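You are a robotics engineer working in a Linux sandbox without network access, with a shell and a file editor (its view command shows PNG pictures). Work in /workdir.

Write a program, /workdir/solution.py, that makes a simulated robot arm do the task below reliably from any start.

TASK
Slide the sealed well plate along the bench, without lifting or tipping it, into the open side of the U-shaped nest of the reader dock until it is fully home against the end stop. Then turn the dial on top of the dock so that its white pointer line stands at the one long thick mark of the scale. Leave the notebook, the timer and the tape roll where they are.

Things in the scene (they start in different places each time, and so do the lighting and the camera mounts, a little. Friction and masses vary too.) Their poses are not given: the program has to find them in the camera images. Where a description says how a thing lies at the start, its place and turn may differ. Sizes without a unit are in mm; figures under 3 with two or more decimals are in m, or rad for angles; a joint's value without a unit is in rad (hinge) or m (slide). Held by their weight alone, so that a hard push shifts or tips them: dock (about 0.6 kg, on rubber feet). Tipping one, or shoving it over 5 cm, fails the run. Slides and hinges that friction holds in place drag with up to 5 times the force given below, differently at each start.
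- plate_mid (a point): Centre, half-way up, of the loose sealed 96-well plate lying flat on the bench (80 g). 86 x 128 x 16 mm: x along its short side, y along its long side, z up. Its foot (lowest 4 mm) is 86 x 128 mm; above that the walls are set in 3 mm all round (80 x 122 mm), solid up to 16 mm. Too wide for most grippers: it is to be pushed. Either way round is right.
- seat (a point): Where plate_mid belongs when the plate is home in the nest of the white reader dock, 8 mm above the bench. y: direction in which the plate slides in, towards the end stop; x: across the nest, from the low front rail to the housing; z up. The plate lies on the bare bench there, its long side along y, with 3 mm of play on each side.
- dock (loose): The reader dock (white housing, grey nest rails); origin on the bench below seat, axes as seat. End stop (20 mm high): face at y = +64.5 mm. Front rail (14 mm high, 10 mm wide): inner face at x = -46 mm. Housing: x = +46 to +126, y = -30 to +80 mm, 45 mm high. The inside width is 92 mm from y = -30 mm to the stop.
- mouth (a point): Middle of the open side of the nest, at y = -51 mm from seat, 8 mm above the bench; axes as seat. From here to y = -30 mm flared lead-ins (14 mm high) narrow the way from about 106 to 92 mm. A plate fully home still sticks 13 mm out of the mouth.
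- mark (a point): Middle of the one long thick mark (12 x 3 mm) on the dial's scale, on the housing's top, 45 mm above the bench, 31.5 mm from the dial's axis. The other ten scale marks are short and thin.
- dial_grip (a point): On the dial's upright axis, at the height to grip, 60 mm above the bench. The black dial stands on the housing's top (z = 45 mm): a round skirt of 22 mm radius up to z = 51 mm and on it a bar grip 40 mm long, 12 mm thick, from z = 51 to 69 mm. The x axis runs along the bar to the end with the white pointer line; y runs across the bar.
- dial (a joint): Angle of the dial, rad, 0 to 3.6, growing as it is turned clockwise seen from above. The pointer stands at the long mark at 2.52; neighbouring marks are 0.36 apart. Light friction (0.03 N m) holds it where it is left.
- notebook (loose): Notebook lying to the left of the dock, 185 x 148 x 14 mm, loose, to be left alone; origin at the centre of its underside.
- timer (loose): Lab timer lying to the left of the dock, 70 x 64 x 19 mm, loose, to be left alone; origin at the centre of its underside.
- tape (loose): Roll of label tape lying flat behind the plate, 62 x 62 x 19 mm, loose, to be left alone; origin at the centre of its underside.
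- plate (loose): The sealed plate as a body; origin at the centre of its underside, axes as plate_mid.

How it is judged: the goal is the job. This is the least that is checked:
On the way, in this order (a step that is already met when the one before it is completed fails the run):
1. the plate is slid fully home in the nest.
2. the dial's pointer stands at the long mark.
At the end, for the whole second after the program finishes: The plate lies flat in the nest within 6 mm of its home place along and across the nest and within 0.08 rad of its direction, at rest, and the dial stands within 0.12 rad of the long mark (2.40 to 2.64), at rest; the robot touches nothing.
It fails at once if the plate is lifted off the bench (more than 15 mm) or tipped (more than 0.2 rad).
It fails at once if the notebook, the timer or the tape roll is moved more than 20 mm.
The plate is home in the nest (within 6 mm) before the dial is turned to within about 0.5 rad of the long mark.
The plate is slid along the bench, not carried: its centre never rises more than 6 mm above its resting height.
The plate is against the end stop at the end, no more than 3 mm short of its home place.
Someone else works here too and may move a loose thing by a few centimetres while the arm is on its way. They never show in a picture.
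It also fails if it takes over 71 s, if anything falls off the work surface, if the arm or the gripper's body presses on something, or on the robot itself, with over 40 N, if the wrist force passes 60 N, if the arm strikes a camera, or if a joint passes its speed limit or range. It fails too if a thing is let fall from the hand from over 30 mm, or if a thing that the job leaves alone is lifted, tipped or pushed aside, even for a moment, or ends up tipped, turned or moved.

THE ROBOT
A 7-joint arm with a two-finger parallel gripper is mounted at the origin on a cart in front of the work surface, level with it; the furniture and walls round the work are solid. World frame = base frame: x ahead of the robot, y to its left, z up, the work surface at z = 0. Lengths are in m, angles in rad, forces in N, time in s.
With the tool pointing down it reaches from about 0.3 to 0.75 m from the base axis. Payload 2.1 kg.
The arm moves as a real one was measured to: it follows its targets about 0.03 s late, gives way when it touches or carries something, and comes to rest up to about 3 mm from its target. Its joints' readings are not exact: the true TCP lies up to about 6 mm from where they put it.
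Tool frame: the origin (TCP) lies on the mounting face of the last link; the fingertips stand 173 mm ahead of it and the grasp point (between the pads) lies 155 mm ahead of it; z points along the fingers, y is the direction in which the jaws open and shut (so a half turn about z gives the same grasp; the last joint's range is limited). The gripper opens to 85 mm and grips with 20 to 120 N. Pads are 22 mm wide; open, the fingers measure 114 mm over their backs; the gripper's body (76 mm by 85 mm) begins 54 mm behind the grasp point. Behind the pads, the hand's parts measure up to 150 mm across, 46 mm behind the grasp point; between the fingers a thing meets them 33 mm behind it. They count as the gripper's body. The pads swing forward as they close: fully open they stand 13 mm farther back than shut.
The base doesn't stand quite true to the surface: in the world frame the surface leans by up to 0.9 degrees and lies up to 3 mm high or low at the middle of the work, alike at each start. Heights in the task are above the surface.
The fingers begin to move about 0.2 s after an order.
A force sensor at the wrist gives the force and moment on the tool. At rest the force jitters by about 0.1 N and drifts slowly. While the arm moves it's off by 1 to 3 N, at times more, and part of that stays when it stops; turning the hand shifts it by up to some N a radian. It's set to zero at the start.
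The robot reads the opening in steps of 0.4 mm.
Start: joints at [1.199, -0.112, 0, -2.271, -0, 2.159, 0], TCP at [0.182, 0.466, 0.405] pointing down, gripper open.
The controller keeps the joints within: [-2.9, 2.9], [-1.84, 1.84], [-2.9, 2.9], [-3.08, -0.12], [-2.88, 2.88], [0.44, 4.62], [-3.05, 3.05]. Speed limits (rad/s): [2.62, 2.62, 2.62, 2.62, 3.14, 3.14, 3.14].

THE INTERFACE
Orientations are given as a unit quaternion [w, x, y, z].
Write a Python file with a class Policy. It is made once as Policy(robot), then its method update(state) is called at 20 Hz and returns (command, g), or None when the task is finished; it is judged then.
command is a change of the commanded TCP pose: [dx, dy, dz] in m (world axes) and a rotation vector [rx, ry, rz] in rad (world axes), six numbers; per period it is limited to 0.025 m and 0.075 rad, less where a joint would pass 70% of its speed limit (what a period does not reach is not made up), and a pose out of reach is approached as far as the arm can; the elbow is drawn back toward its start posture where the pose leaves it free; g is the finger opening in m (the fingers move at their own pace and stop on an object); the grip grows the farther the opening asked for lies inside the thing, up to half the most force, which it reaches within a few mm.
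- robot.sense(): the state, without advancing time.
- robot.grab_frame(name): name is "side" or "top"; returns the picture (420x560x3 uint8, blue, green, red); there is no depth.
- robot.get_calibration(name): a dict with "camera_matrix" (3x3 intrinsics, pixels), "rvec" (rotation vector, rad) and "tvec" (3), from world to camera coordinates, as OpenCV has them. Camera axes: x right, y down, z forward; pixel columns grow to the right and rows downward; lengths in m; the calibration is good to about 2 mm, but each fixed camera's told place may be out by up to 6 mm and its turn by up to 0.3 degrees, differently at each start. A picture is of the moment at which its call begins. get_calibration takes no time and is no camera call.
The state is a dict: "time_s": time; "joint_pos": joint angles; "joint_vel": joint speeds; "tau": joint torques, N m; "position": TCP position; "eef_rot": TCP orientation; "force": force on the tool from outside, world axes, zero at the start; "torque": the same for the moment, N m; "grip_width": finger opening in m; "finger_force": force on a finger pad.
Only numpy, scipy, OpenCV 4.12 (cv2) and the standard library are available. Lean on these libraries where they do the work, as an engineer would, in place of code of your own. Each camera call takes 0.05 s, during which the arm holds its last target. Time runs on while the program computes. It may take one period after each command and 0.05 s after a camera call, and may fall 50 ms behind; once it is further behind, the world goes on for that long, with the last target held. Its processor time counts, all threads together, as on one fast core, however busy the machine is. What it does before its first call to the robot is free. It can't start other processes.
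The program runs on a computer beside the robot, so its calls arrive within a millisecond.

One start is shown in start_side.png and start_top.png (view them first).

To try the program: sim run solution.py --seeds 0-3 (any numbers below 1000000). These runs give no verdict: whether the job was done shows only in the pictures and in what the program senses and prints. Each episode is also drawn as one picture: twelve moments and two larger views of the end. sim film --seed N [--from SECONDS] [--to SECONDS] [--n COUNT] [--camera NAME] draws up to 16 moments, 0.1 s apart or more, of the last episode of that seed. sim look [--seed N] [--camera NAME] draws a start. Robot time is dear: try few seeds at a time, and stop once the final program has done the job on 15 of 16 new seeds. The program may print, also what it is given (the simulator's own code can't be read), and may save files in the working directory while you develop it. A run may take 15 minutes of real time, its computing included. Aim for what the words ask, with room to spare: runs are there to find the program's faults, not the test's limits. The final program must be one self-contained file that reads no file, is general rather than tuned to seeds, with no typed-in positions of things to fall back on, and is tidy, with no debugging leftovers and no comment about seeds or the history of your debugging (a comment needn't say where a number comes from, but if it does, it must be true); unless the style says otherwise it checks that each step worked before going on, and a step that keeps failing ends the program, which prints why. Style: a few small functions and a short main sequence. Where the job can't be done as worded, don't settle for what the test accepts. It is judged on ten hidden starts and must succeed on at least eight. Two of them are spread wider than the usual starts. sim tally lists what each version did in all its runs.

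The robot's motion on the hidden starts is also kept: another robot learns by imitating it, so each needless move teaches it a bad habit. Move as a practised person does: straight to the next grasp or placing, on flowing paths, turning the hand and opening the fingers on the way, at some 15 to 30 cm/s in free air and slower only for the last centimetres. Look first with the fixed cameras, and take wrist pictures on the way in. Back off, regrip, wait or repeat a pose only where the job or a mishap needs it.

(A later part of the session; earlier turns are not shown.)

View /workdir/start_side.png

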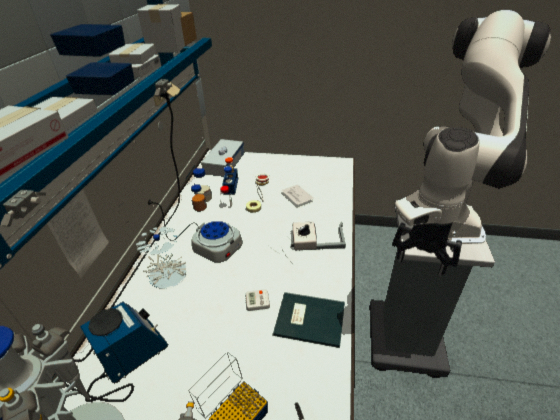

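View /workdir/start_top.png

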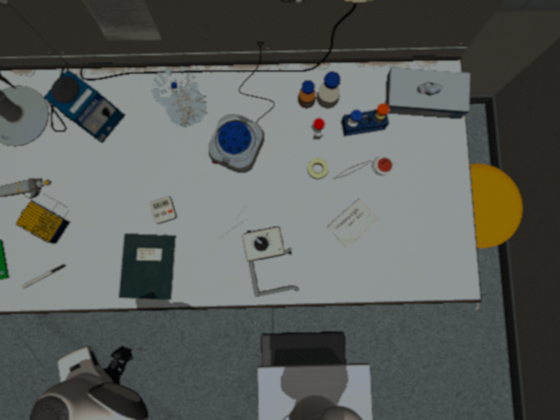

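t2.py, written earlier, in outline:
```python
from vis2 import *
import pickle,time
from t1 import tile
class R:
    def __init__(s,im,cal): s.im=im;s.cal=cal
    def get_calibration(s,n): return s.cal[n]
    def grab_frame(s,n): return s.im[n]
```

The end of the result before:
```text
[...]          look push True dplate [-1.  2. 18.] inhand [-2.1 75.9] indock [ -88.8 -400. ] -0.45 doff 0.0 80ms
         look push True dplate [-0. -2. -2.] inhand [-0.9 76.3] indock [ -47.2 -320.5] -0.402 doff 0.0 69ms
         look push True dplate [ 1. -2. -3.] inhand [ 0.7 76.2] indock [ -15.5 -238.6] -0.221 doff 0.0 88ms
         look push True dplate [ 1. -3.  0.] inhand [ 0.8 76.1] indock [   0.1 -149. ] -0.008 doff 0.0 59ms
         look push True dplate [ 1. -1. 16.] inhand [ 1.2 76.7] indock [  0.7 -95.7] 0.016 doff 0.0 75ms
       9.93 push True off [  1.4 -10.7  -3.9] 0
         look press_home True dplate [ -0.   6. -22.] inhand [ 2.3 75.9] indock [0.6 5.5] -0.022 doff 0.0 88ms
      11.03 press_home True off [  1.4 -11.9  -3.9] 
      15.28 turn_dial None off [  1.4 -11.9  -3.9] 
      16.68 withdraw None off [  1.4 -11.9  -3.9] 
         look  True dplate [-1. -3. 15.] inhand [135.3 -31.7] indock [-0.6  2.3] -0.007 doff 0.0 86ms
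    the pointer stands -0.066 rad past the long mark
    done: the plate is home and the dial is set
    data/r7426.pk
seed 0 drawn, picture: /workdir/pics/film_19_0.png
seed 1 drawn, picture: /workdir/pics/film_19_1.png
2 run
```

View /workdir/pics/film_19_0.png

```bash
cd /workdir; cat > a3.py <<'E'
from t2 import *
import sys
L=[]
for f in sys.argv[2:]:
    G=pickle.load(open(f'data/r{f}.pk','rb'))
    for k,h,pl,dock,ptr,op in G['notes']:
        v=View(R({'side':G['frames'][k][2]},G['cal']),'side')
        hp=h[[0,1,3]]; sol=finger_solids(op,h[2])
        L.append(over(v,G['frames'][k][2],sol,hp,30,5))
        low, high = v.window(v.polygons(sol, hp), margin=15)
        black = np.percentile(v.grey[low[1]:high[1], low[0]:high[0]], 2)
        b = np.clip(1 - (v.grey - black) / (0.4 * (1 - black)), 0, 1)
        print(f,k,round(black,2),search(v,b,sol,{'black':1},hp,(.02,.01),[0]),hp)
    if sys.argv[1]=='1':
      for t,st,p,tg,op in G['steps']:
        if t in('press_home','set_down') or (t=='turn_dial' and p[2]<.065 and p[2]>.05): print(t,round(st['time_s'],2),((p-tg)*1e3).round(1),p[2:].round(4),st['force'].round(1),st['torque'][2].round(2),round(st['grip_width'],4))
tile(L,'pics/a.png',6,1)
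E
python3 a3.py 0 7426;python3 a3.py 1 2389; python3 a3.py 0 2389 7426 >/dev/null
```

View /workdir/pics/a.png

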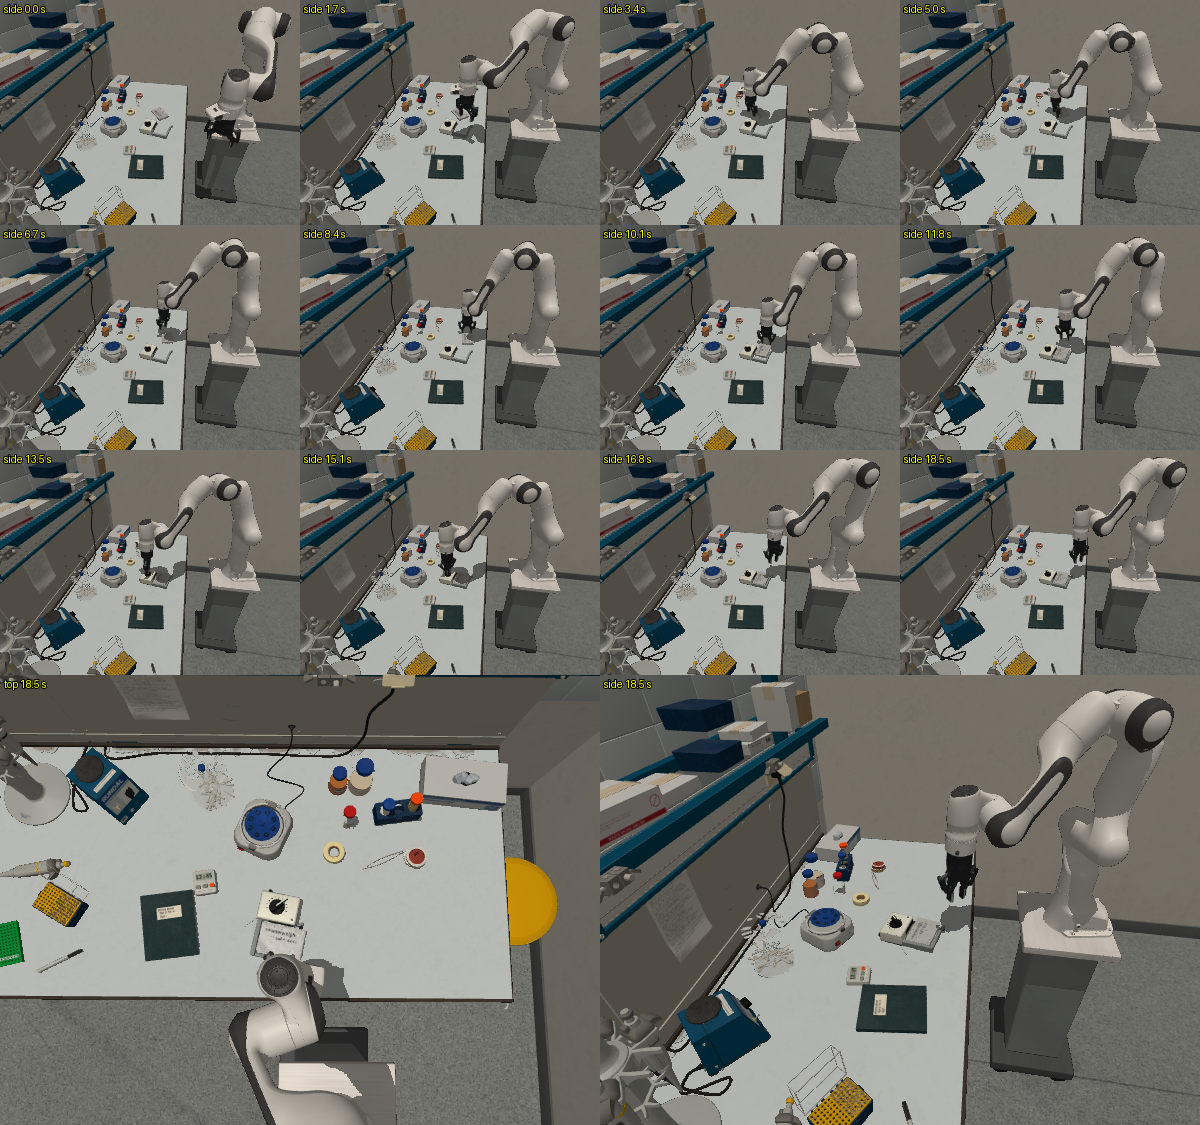

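```text
7426 2 0.05 (array([ 0.4729, -0.3359,  1.2108]), 0.2398754507303238) [ 0.4789 -0.3259  1.2108]
7426 3 0.06 (array([ 0.507 , -0.2551,  1.2734]), 0.2673436999320984) [ 0.5123 -0.2451  1.2734]
7426 4 0.06 (array([ 0.5388, -0.171 ,  1.3386]), 0.2931211590766907) [ 0.5435 -0.161   1.3386]
7426 5 0.05 (array([ 0.57  , -0.0864,  1.5156]), 0.30838435888290405) [ 0.573  -0.0764  1.5156]
7426 6 0.06 (array([0.5872, 0.0054, 1.7311]), 0.25661876797676086) [0.5889 0.0154 1.7311]
7426 7 0.06 (array([0.5794, 0.0575, 1.7412]), 0.27536484599113464) [0.5808 0.0675 1.7412]
7426 8 0.05 (array([0.5619, 0.1578, 1.7414]), 0.27198460698127747) [0.5622 0.1678 1.7414]
7426 10 0.05 (array([ 0.4177,  0.2408, -0.5494]), 0.46950507164001465) [ 0.4124  0.2508 -0.5494]
2389 2 0.04 (array([0.5657, 0.0405, 0.6902]), 0.43220603466033936) [0.5697 0.0505 0.6902]
2389 3 0.05 (array([ 0.476 , -0.1227, -1.3994]), 0.4276949167251587) [ 0.4757 -0.1129 -1.3994]
2389 4 0.05 (array([ 0.4502, -0.0656, -1.6393]), 0.35811862349510193) [ 0.4505 -0.0556 -1.6393]
2389 5 0.05 (array([ 0.4485, -0.0158, -1.7631]), 0.33456775546073914) [ 0.4488 -0.0058 -1.7631]
2389 6 0.05 (array([ 0.4693,  0.0837, -1.7671]), 0.30700239539146423) [ 0.469   0.0937 -1.7671]
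2389 8 0.04 (array([ 0.3818,  0.134 , -0.9157]), 0.3093509376049042) [ 0.3784  0.144  -0.9157]
set_down 3.24 [ 0.3  2.2 -0.8  2.3] [0.0392 0.6894] [ 0.2  0.  -0.8] -0.01 0.07
set_down 3.29 [0.6 1.7 2.1 1.5] [0.0391 0.6893] [ 0.3 -0.3  0.3] 0.01 0.07
set_down 3.34 [0.6 1.6 5.2 1.3] [0.0384 0.6899] [ 0.4 -0.7  1. ] -0.01 0.07
set_down 3.39 [0.4 1.7 6.6 1.2] [0.036  0.6904] [-0.2 -0.4  1.7] 0.0 0.07
set_down 3.44 [0.1 1.9 6.  1.1] [0.0315 0.6909] [0.1 0.  1.7] 0.01 0.07
set_down 3.49 [-0.2  1.7  4.   1.1] [0.0257 0.6912] [ 0.5  0.8 -0.4] 0.0 0.07
set_down 3.54 [-0.4  1.3  1.8  1. ] [0.0197 0.6915] [ 0.8 -0.3 -2. ] 0.01 0.07
set_down 3.59 [-0.5  1.   0.3  0.8] [0.0145 0.6915] [-0.3  0.4 -0.8] -0.01 0.07
set_down 3.64 [-0.4  0.8  0.2  0.5] [0.0105 0.6913] [-0.6 -0.3 -1.8] 0.01 0.07
set_down 3.69 [-0.2  0.9  0.3  0.3] [0.0077 0.6911] [ 0.1 -0.5 -0.4] 0.0 0.07
set_down 3.74 [0.2 1.  0.2 0.3] [0.0059 0.6911] [ 0.  -0.4 -0.6] -0.0 0.07
set_down 3.79 [0.4 0.9 0.2 1.1] [0.0049 0.6919] [ 0.4 -0.3 -0.2] 0.0 0.07
set_down 3.84 [0.5 0.9 0.7 2.3] [0.0045 0.6932] [ 0.4 -0.1 -0. ] -0.01 0.07
set_down 3.89 [0.4 0.9 1.4 2.8] [0.0041 0.6937] [ 0.3 -0.  -0.2] 0.01 0.07
set_down 3.94 [0.4 0.9 1.9 2.7] [0.0037 0.6936] [-0.   0.3 -0.2] -0.0 0.07
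set_down 3.99 [0.3 0.9 2.  2.7] [0.0027 0.6936] [0.2 0.6 0.5] -0.0 0.07
set_down 4.04 [0.2 0.9 1.7 2.8] [0.0015 0.6937] [0.3 0.  0.5] -0.0 0.07
set_down 4.09 [0.1 0.9 1.4 2.8] [0.0001 0.6937] [ 0.3 -0.1  0. ] 0.01 0.07
set_down 4.14 [0.2 0.9 1.1 2.8] [-0.0011  0.6937] [ 0.1 -0.9 -0.4] -0.0 0.07
set_down 4.19 [0.2 0.9 1.  2.8] [-0.0022  0.6937] [ 0.4 -0.5 -0. ] -0.01 0.07
set_down 4.24 [0.2 0.9 1.1 2.8] [-0.0031  0.6936] [ 0.3 -0.2  0.4] 0.0 0.07
set_down 7.54 [-1.2  0.4 -2.5 11.2] [ 0.0375 -1.4003] [ 0.3 -0.1 -1.6] -0.01 0.0478
set_down 7.59 [-0.8  0.6 -1.2 10.2] [ 0.0358 -1.3995] [ 0.1 -0.9 -0.8] -0.0 0.0478
set_down 7.64 [-0.4  0.9  1.9  8.7] [ 0.0351 -1.3989] [ 0.1 -0.8  0.4] -0.0 0.0478
set_down 7.69 [-0.2  1.2  4.4  6.4] [ 0.0338 -1.3993] [-0.1 -0.4  1.4] -0.01 0.0478
set_down 7.74 [-0.5  1.   5.3  5. ] [ 0.0308 -1.399 ] [-0.2 -0.4  1.3] -0.01 0.0478
set_down 7.79 [-0.9  0.6  4.5  4.5] [ 0.0262 -1.398 ] [ 0.1 -0.3  1. ] -0.0 0.0478
set_down 7.84 [-1.2  0.2  2.9  4. ] [ 0.0207 -1.3972] [ 0.4 -0.7  0.4] -0.01 0.0478
set_down 7.89 [-1.2 -0.   1.2  3.6] [ 0.0153 -1.3967] [ 0.6 -0.2  0.3] -0.01 0.0478
set_down 7.94 [-0.9  0.1  0.4  3.3] [ 0.0106 -1.3963] [-0.4 -0.4  0.3] -0.01 0.0478
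set_down 7.99 [-0.4  0.3  0.2  3.1] [ 0.007  -1.3962] [-1.  -1.4 -0.6] -0.02 0.0478
press_home 10.34 [0.1 1.6 0.  0.5] [ 0.0047 -1.7657] [-0.2 -0.2 -0.2] -0.01 0.0478
press_home 10.39 [ 0.2  1.6 -0.1  0. ] [ 0.0046 -1.7662] [-0.2 -0.2 -0.2] -0.0 0.0478
press_home 10.44 [ 0.2  0.3 -0.1 -0.4] [ 0.0045 -1.7667] [-0.3 -0.4  0.1] -0.01 0.0478
press_home 10.49 [ 0.2 -1.  -0.1 -0.7] [ 0.0046 -1.767 ] [-0.2 -1.7 -0.2] 0.0 0.0478
press_home 10.54 [ 0.2 -1.7  0.  -0.7] [ 0.0047 -1.7669] [ 0.3 -1.6  0.2] -0.01 0.0478
press_home 10.59 [ 0.1 -1.6  0.1 -0.5] [ 0.0048 -1.7667] [ 0.  -1.2  0.2] -0.01 0.0478
press_home 10.64 [ 0.  -1.1  0.1 -0.4] [ 0.0047 -1.7666] [ 0.  -2.1  0. ] -0.0 0.0478
press_home 10.69 [ 0.  -0.6  0.1 -0.2] [ 0.0048 -1.7665] [ 0.4 -1.3  0.9] -0.02 0.0478
press_home 10.74 [ 0.1 -0.6  0.1 -0.3] [ 0.0048 -1.7666] [ 0.  -1.6  0.5] -0.0 0.0478
press_home 10.79 [ 0.1 -0.8  0.1 -0.4] [ 0.0047 -1.7667] [-0.9 -1.8  0.4] -0.01 0.0478
press_home 10.84 [ 0.2 -1.   0.1 -0.5] [ 0.0048 -1.7668] [-0.2 -1.6 -0.2] -0.0 0.0478
press_home 10.89 [ 0.2 -1.1  0.1 -0.5] [ 0.0048 -1.7667] [ 0.1 -1.6  0.4] -0.0 0.0478
press_home 10.94 [ 0.1 -1.1  0.1 -0.5] [ 0.0047 -1.7667] [ 0.1 -1.7 -0. ] -0.01 0.0478
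press_home 10.99 [ 0.1 -1.   0.1 -0.4] [ 0.0048 -1.7667] [-0.3 -1.2 -0.1] 0.01 0.0478
press_home 11.04 [ 0.2 -1.   0.1 -0.5] [ 0.0048 -1.7668] [ 0.  -1.4  0.3] -0.02 0.0478
press_home 11.09 [ 0.2 -1.   0.1 -0.4] [ 0.0048 -1.7667] [-0.1 -1.8  0.2] -0.01 0.0478
press_home 11.14 [ 0.  -1.5  0.1 -0.7] [ 0.0047 -1.767 ] [-1.4 -3.4  1.7] -0.02 0.0478
press_home 11.19 [ 0.  -1.5  0.1 -0.8] [ 0.0048 -1.7671] [-0.8 -2.6  0.2] -0.02 0.0478
turn_dial 11.74 [ 1.7  0.7 -2.5 -0.2] [ 0.0604 -1.7658] [ 0.9 -3.7  1. ] -0.02 0.0362
turn_dial 13.64 [ 0.1 -0.6  2.8 -6.3] [ 0.0625 -0.0066] [-0.2 -0.4 -0.1] 0.0 0.0362
turn_dial 13.69 [-0.  -0.4  2.  -5.6] [ 0.0592 -0.0058] [0.5 0.2 0.2] -0.02 0.0362
turn_dial 13.74 [-0.  -0.2 -0.  -4.8] [ 0.056 -0.005] [-0.2 -0.1 -0.2] 0.01 0.0362
turn_dial 13.79 [ 0.2 -0.1 -2.  -4.4] [ 0.054  -0.0046] [-0.2 -1.  -0.7] 0.0 0.0362
turn_dial 13.84 [ 0.4 -0.2 -2.4 -4.2] [ 0.0536 -0.0044] [-0.1 -0.6 -0.3] -0.01 0.0362
turn_dial 13.89 [ 0.8 -0.4 -1.7 -4. ] [ 0.0543 -0.0043] [ 0.4 -0.4 -0.3] -0.01 0.0362
turn_dial 13.94 [ 1.3 -0.5 -0.9 -3.8] [ 0.0551 -0.0041] [-0.2 -0.4  0.3] 0.01 0.0362
turn_dial 13.99 [ 1.5 -0.6 -0.5 -3.8] [ 0.0555 -0.004 ] [ 0.2 -0.4  0.9] -0.01 0.03
turn_dial 14.04 [ 1.5 -0.5 -0.4 -3.9] [ 0.0556 -0.0041] [ 0.3  0.1 -0.1] -0.0 0.0226
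turn_dial 14.09 [ 1.4 -0.5 -0.5 -3.7] [ 0.0555 -0.004 ] [ 0.2 -0.2  0.1] -0.01 0.0152
turn_dial 14.14 [ 1.4 -0.3 -0.3 -3.2] [ 0.0557 -0.0035] [-0.2 -0.4 -0.8] 0.04 0.0105
turn_dial 14.19 [ 1.2 -0.4 -0.3 -3.4] [ 0.0557 -0.0037] [ 1.4  0.1 -0.2] 0.05 0.0101
turn_dial 14.24 [ 1.2 -0.4 -0.4 -3.3] [ 0.0556 -0.0036] [1.3 0.2 0.3] 0.04 0.0101
turn_dial 14.29 [ 1.3 -0.4 -0.4  1.8] [ 0.0556 -0.0052] [1.1 0.4 0.7] 0.06 0.0101
turn_dial 14.34 [ 1.3 -0.4 -0.4  5.5] [ 0.0556 -0.016 ] [0.5 0.1 1.2] 0.06 0.0101
turn_dial 14.39 [ 1.3 -0.5 -0.4  7.7] [ 0.0556 -0.0363] [ 0.5 -0.2  1.5] 0.07 0.0101
turn_dial 14.44 [ 1.3 -0.5 -0.4 10.5] [ 0.0556 -0.0639] [0.4 0.4 0.4] 0.07 0.0101
turn_dial 14.49 [ 1.3 -0.5 -0.4 13.3] [ 0.0556 -0.0994] [0.3 0.3 1.7] 0.08 0.0101
turn_dial 14.54 [ 1.3 -0.6 -0.4 15.9] [ 0.0556 -0.143 ] [ 0.3 -0.5  1.6] 0.08 0.0101
turn_dial 14.59 [ 1.3 -0.7 -0.4 18.3] [ 0.0556 -0.1941] [0.1 0.  1.5] 0.08 0.0101
turn_dial 14.64 [ 1.3 -0.8 -0.4 18.1] [ 0.0556 -0.2488] [-0.5 -1.1  1.7] 0.09 0.0101
turn_dial 14.69 [ 1.3 -0.8 -0.3 18.1] [ 0.0557 -0.3033] [-0.4 -0.9  1.9] 0.08 0.0101
turn_dial 14.74 [ 1.3 -0.9 -0.4 18.1] [ 0.0556 -0.3579] [-0.8 -1.4  1.8] 0.08 0.0101
turn_dial 14.79 [ 1.2 -0.9 -0.4 18.3] [ 0.0556 -0.4123] [-0.5 -1.1  2.6] 0.09 0.0101
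turn_dial 14.84 [ 1.2 -1.  -0.4 18.2] [ 0.0556 -0.467 ] [-1.2 -0.6  1.2] 0.09 0.0101
turn_dial 14.89 [ 1.1 -1.1 -0.4 18.2] [ 0.0556 -0.5215] [-1.1 -2.   1.5] 0.09 0.0101
turn_dial 14.94 [ 1.1 -1.1 -0.4 18.3] [ 0.0556 -0.576 ] [-1.3 -1.9  1.7] 0.08 0.0101
turn_dial 14.99 [ 1.  -1.2 -0.3 18.2] [ 0.0557 -0.6306] [-0.8 -1.3  0.9] 0.09 0.0101
turn_dial 15.04 [ 1.  -1.3 -0.3 18.2] [ 0.0557 -0.6852] [-1.  -1.3  0.5] 0.09 0.0101
turn_dial 15.09 [ 0.9 -1.3 -0.3 17.7] [ 0.0557 -0.739 ] [-1.  -0.3  0.8] 0.09 0.0101
turn_dial 15.14 [ 0.8 -1.3 -0.3 14.8] [ 0.0557 -0.7882] [-1.2 -0.8  0.4] 0.09 0.0101
turn_dial 15.19 [ 0.7 -1.4 -0.3 12.2] [ 0.0557 -0.8291] [ 0.7 -1.   0.9] 0.09 0.0101
turn_dial 15.24 [ 0.7 -1.4 -0.3  9.6] [ 0.0557 -0.8621] [ 0.4 -1.   0.1] 0.1 0.0101
turn_dial 15.29 [ 0.6 -1.4 -0.2  6.9] [ 0.0558 -0.8873] [-0.4 -1.1  0.3] 0.08 0.0101
turn_dial 15.34 [ 0.6 -1.4 -0.2  4.2] [ 0.0558 -0.9045] [-0.7 -1.7  0.1] 0.08 0.0101
turn_dial 15.39 [ 0.6 -1.4 -0.2  1.5] [ 0.0558 -0.914 ] [-0.2 -2.3  0.9] 0.1 0.0101
turn_dial 15.44 [ 0.6 -1.4 -0.2 -1. ] [ 0.0558 -0.9165] [-0.4 -1.9  0.7] 0.08 0.0101
turn_dial 15.49 [ 0.5 -1.4 -0.2 -0.9] [ 0.0558 -0.9164] [-0.2 -1.9  0.5] 0.08 0.0101
turn_dial 15.54 [ 0.5 -1.4 -0.2 -1. ] [ 0.0558 -0.9164] [-0.3 -1.8  0.8] 0.08 0.0101
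turn_dial 15.59 [ 0.5 -1.4 -0.2 -0.9] [ 0.0558 -0.9164] [-0.5 -1.9  0.9] 0.09 0.0101
turn_dial 15.64 [ 0.5 -1.4 -0.2 -0.9] [ 0.0558 -0.9164] [-0.2 -2.   0.6] 0.08 0.0101
turn_dial 15.69 [ 0.5 -1.4 -0.2 -1.1] [ 0.0558 -0.9165] [-0.4 -2.1  0.6] 0.08 0.0101
turn_dial 15.74 [ 0.4 -1.1 -0.3 -1.6] [ 0.0557 -0.9171] [ 0.9 -0.9  0.2] -0.01 0.0163
```

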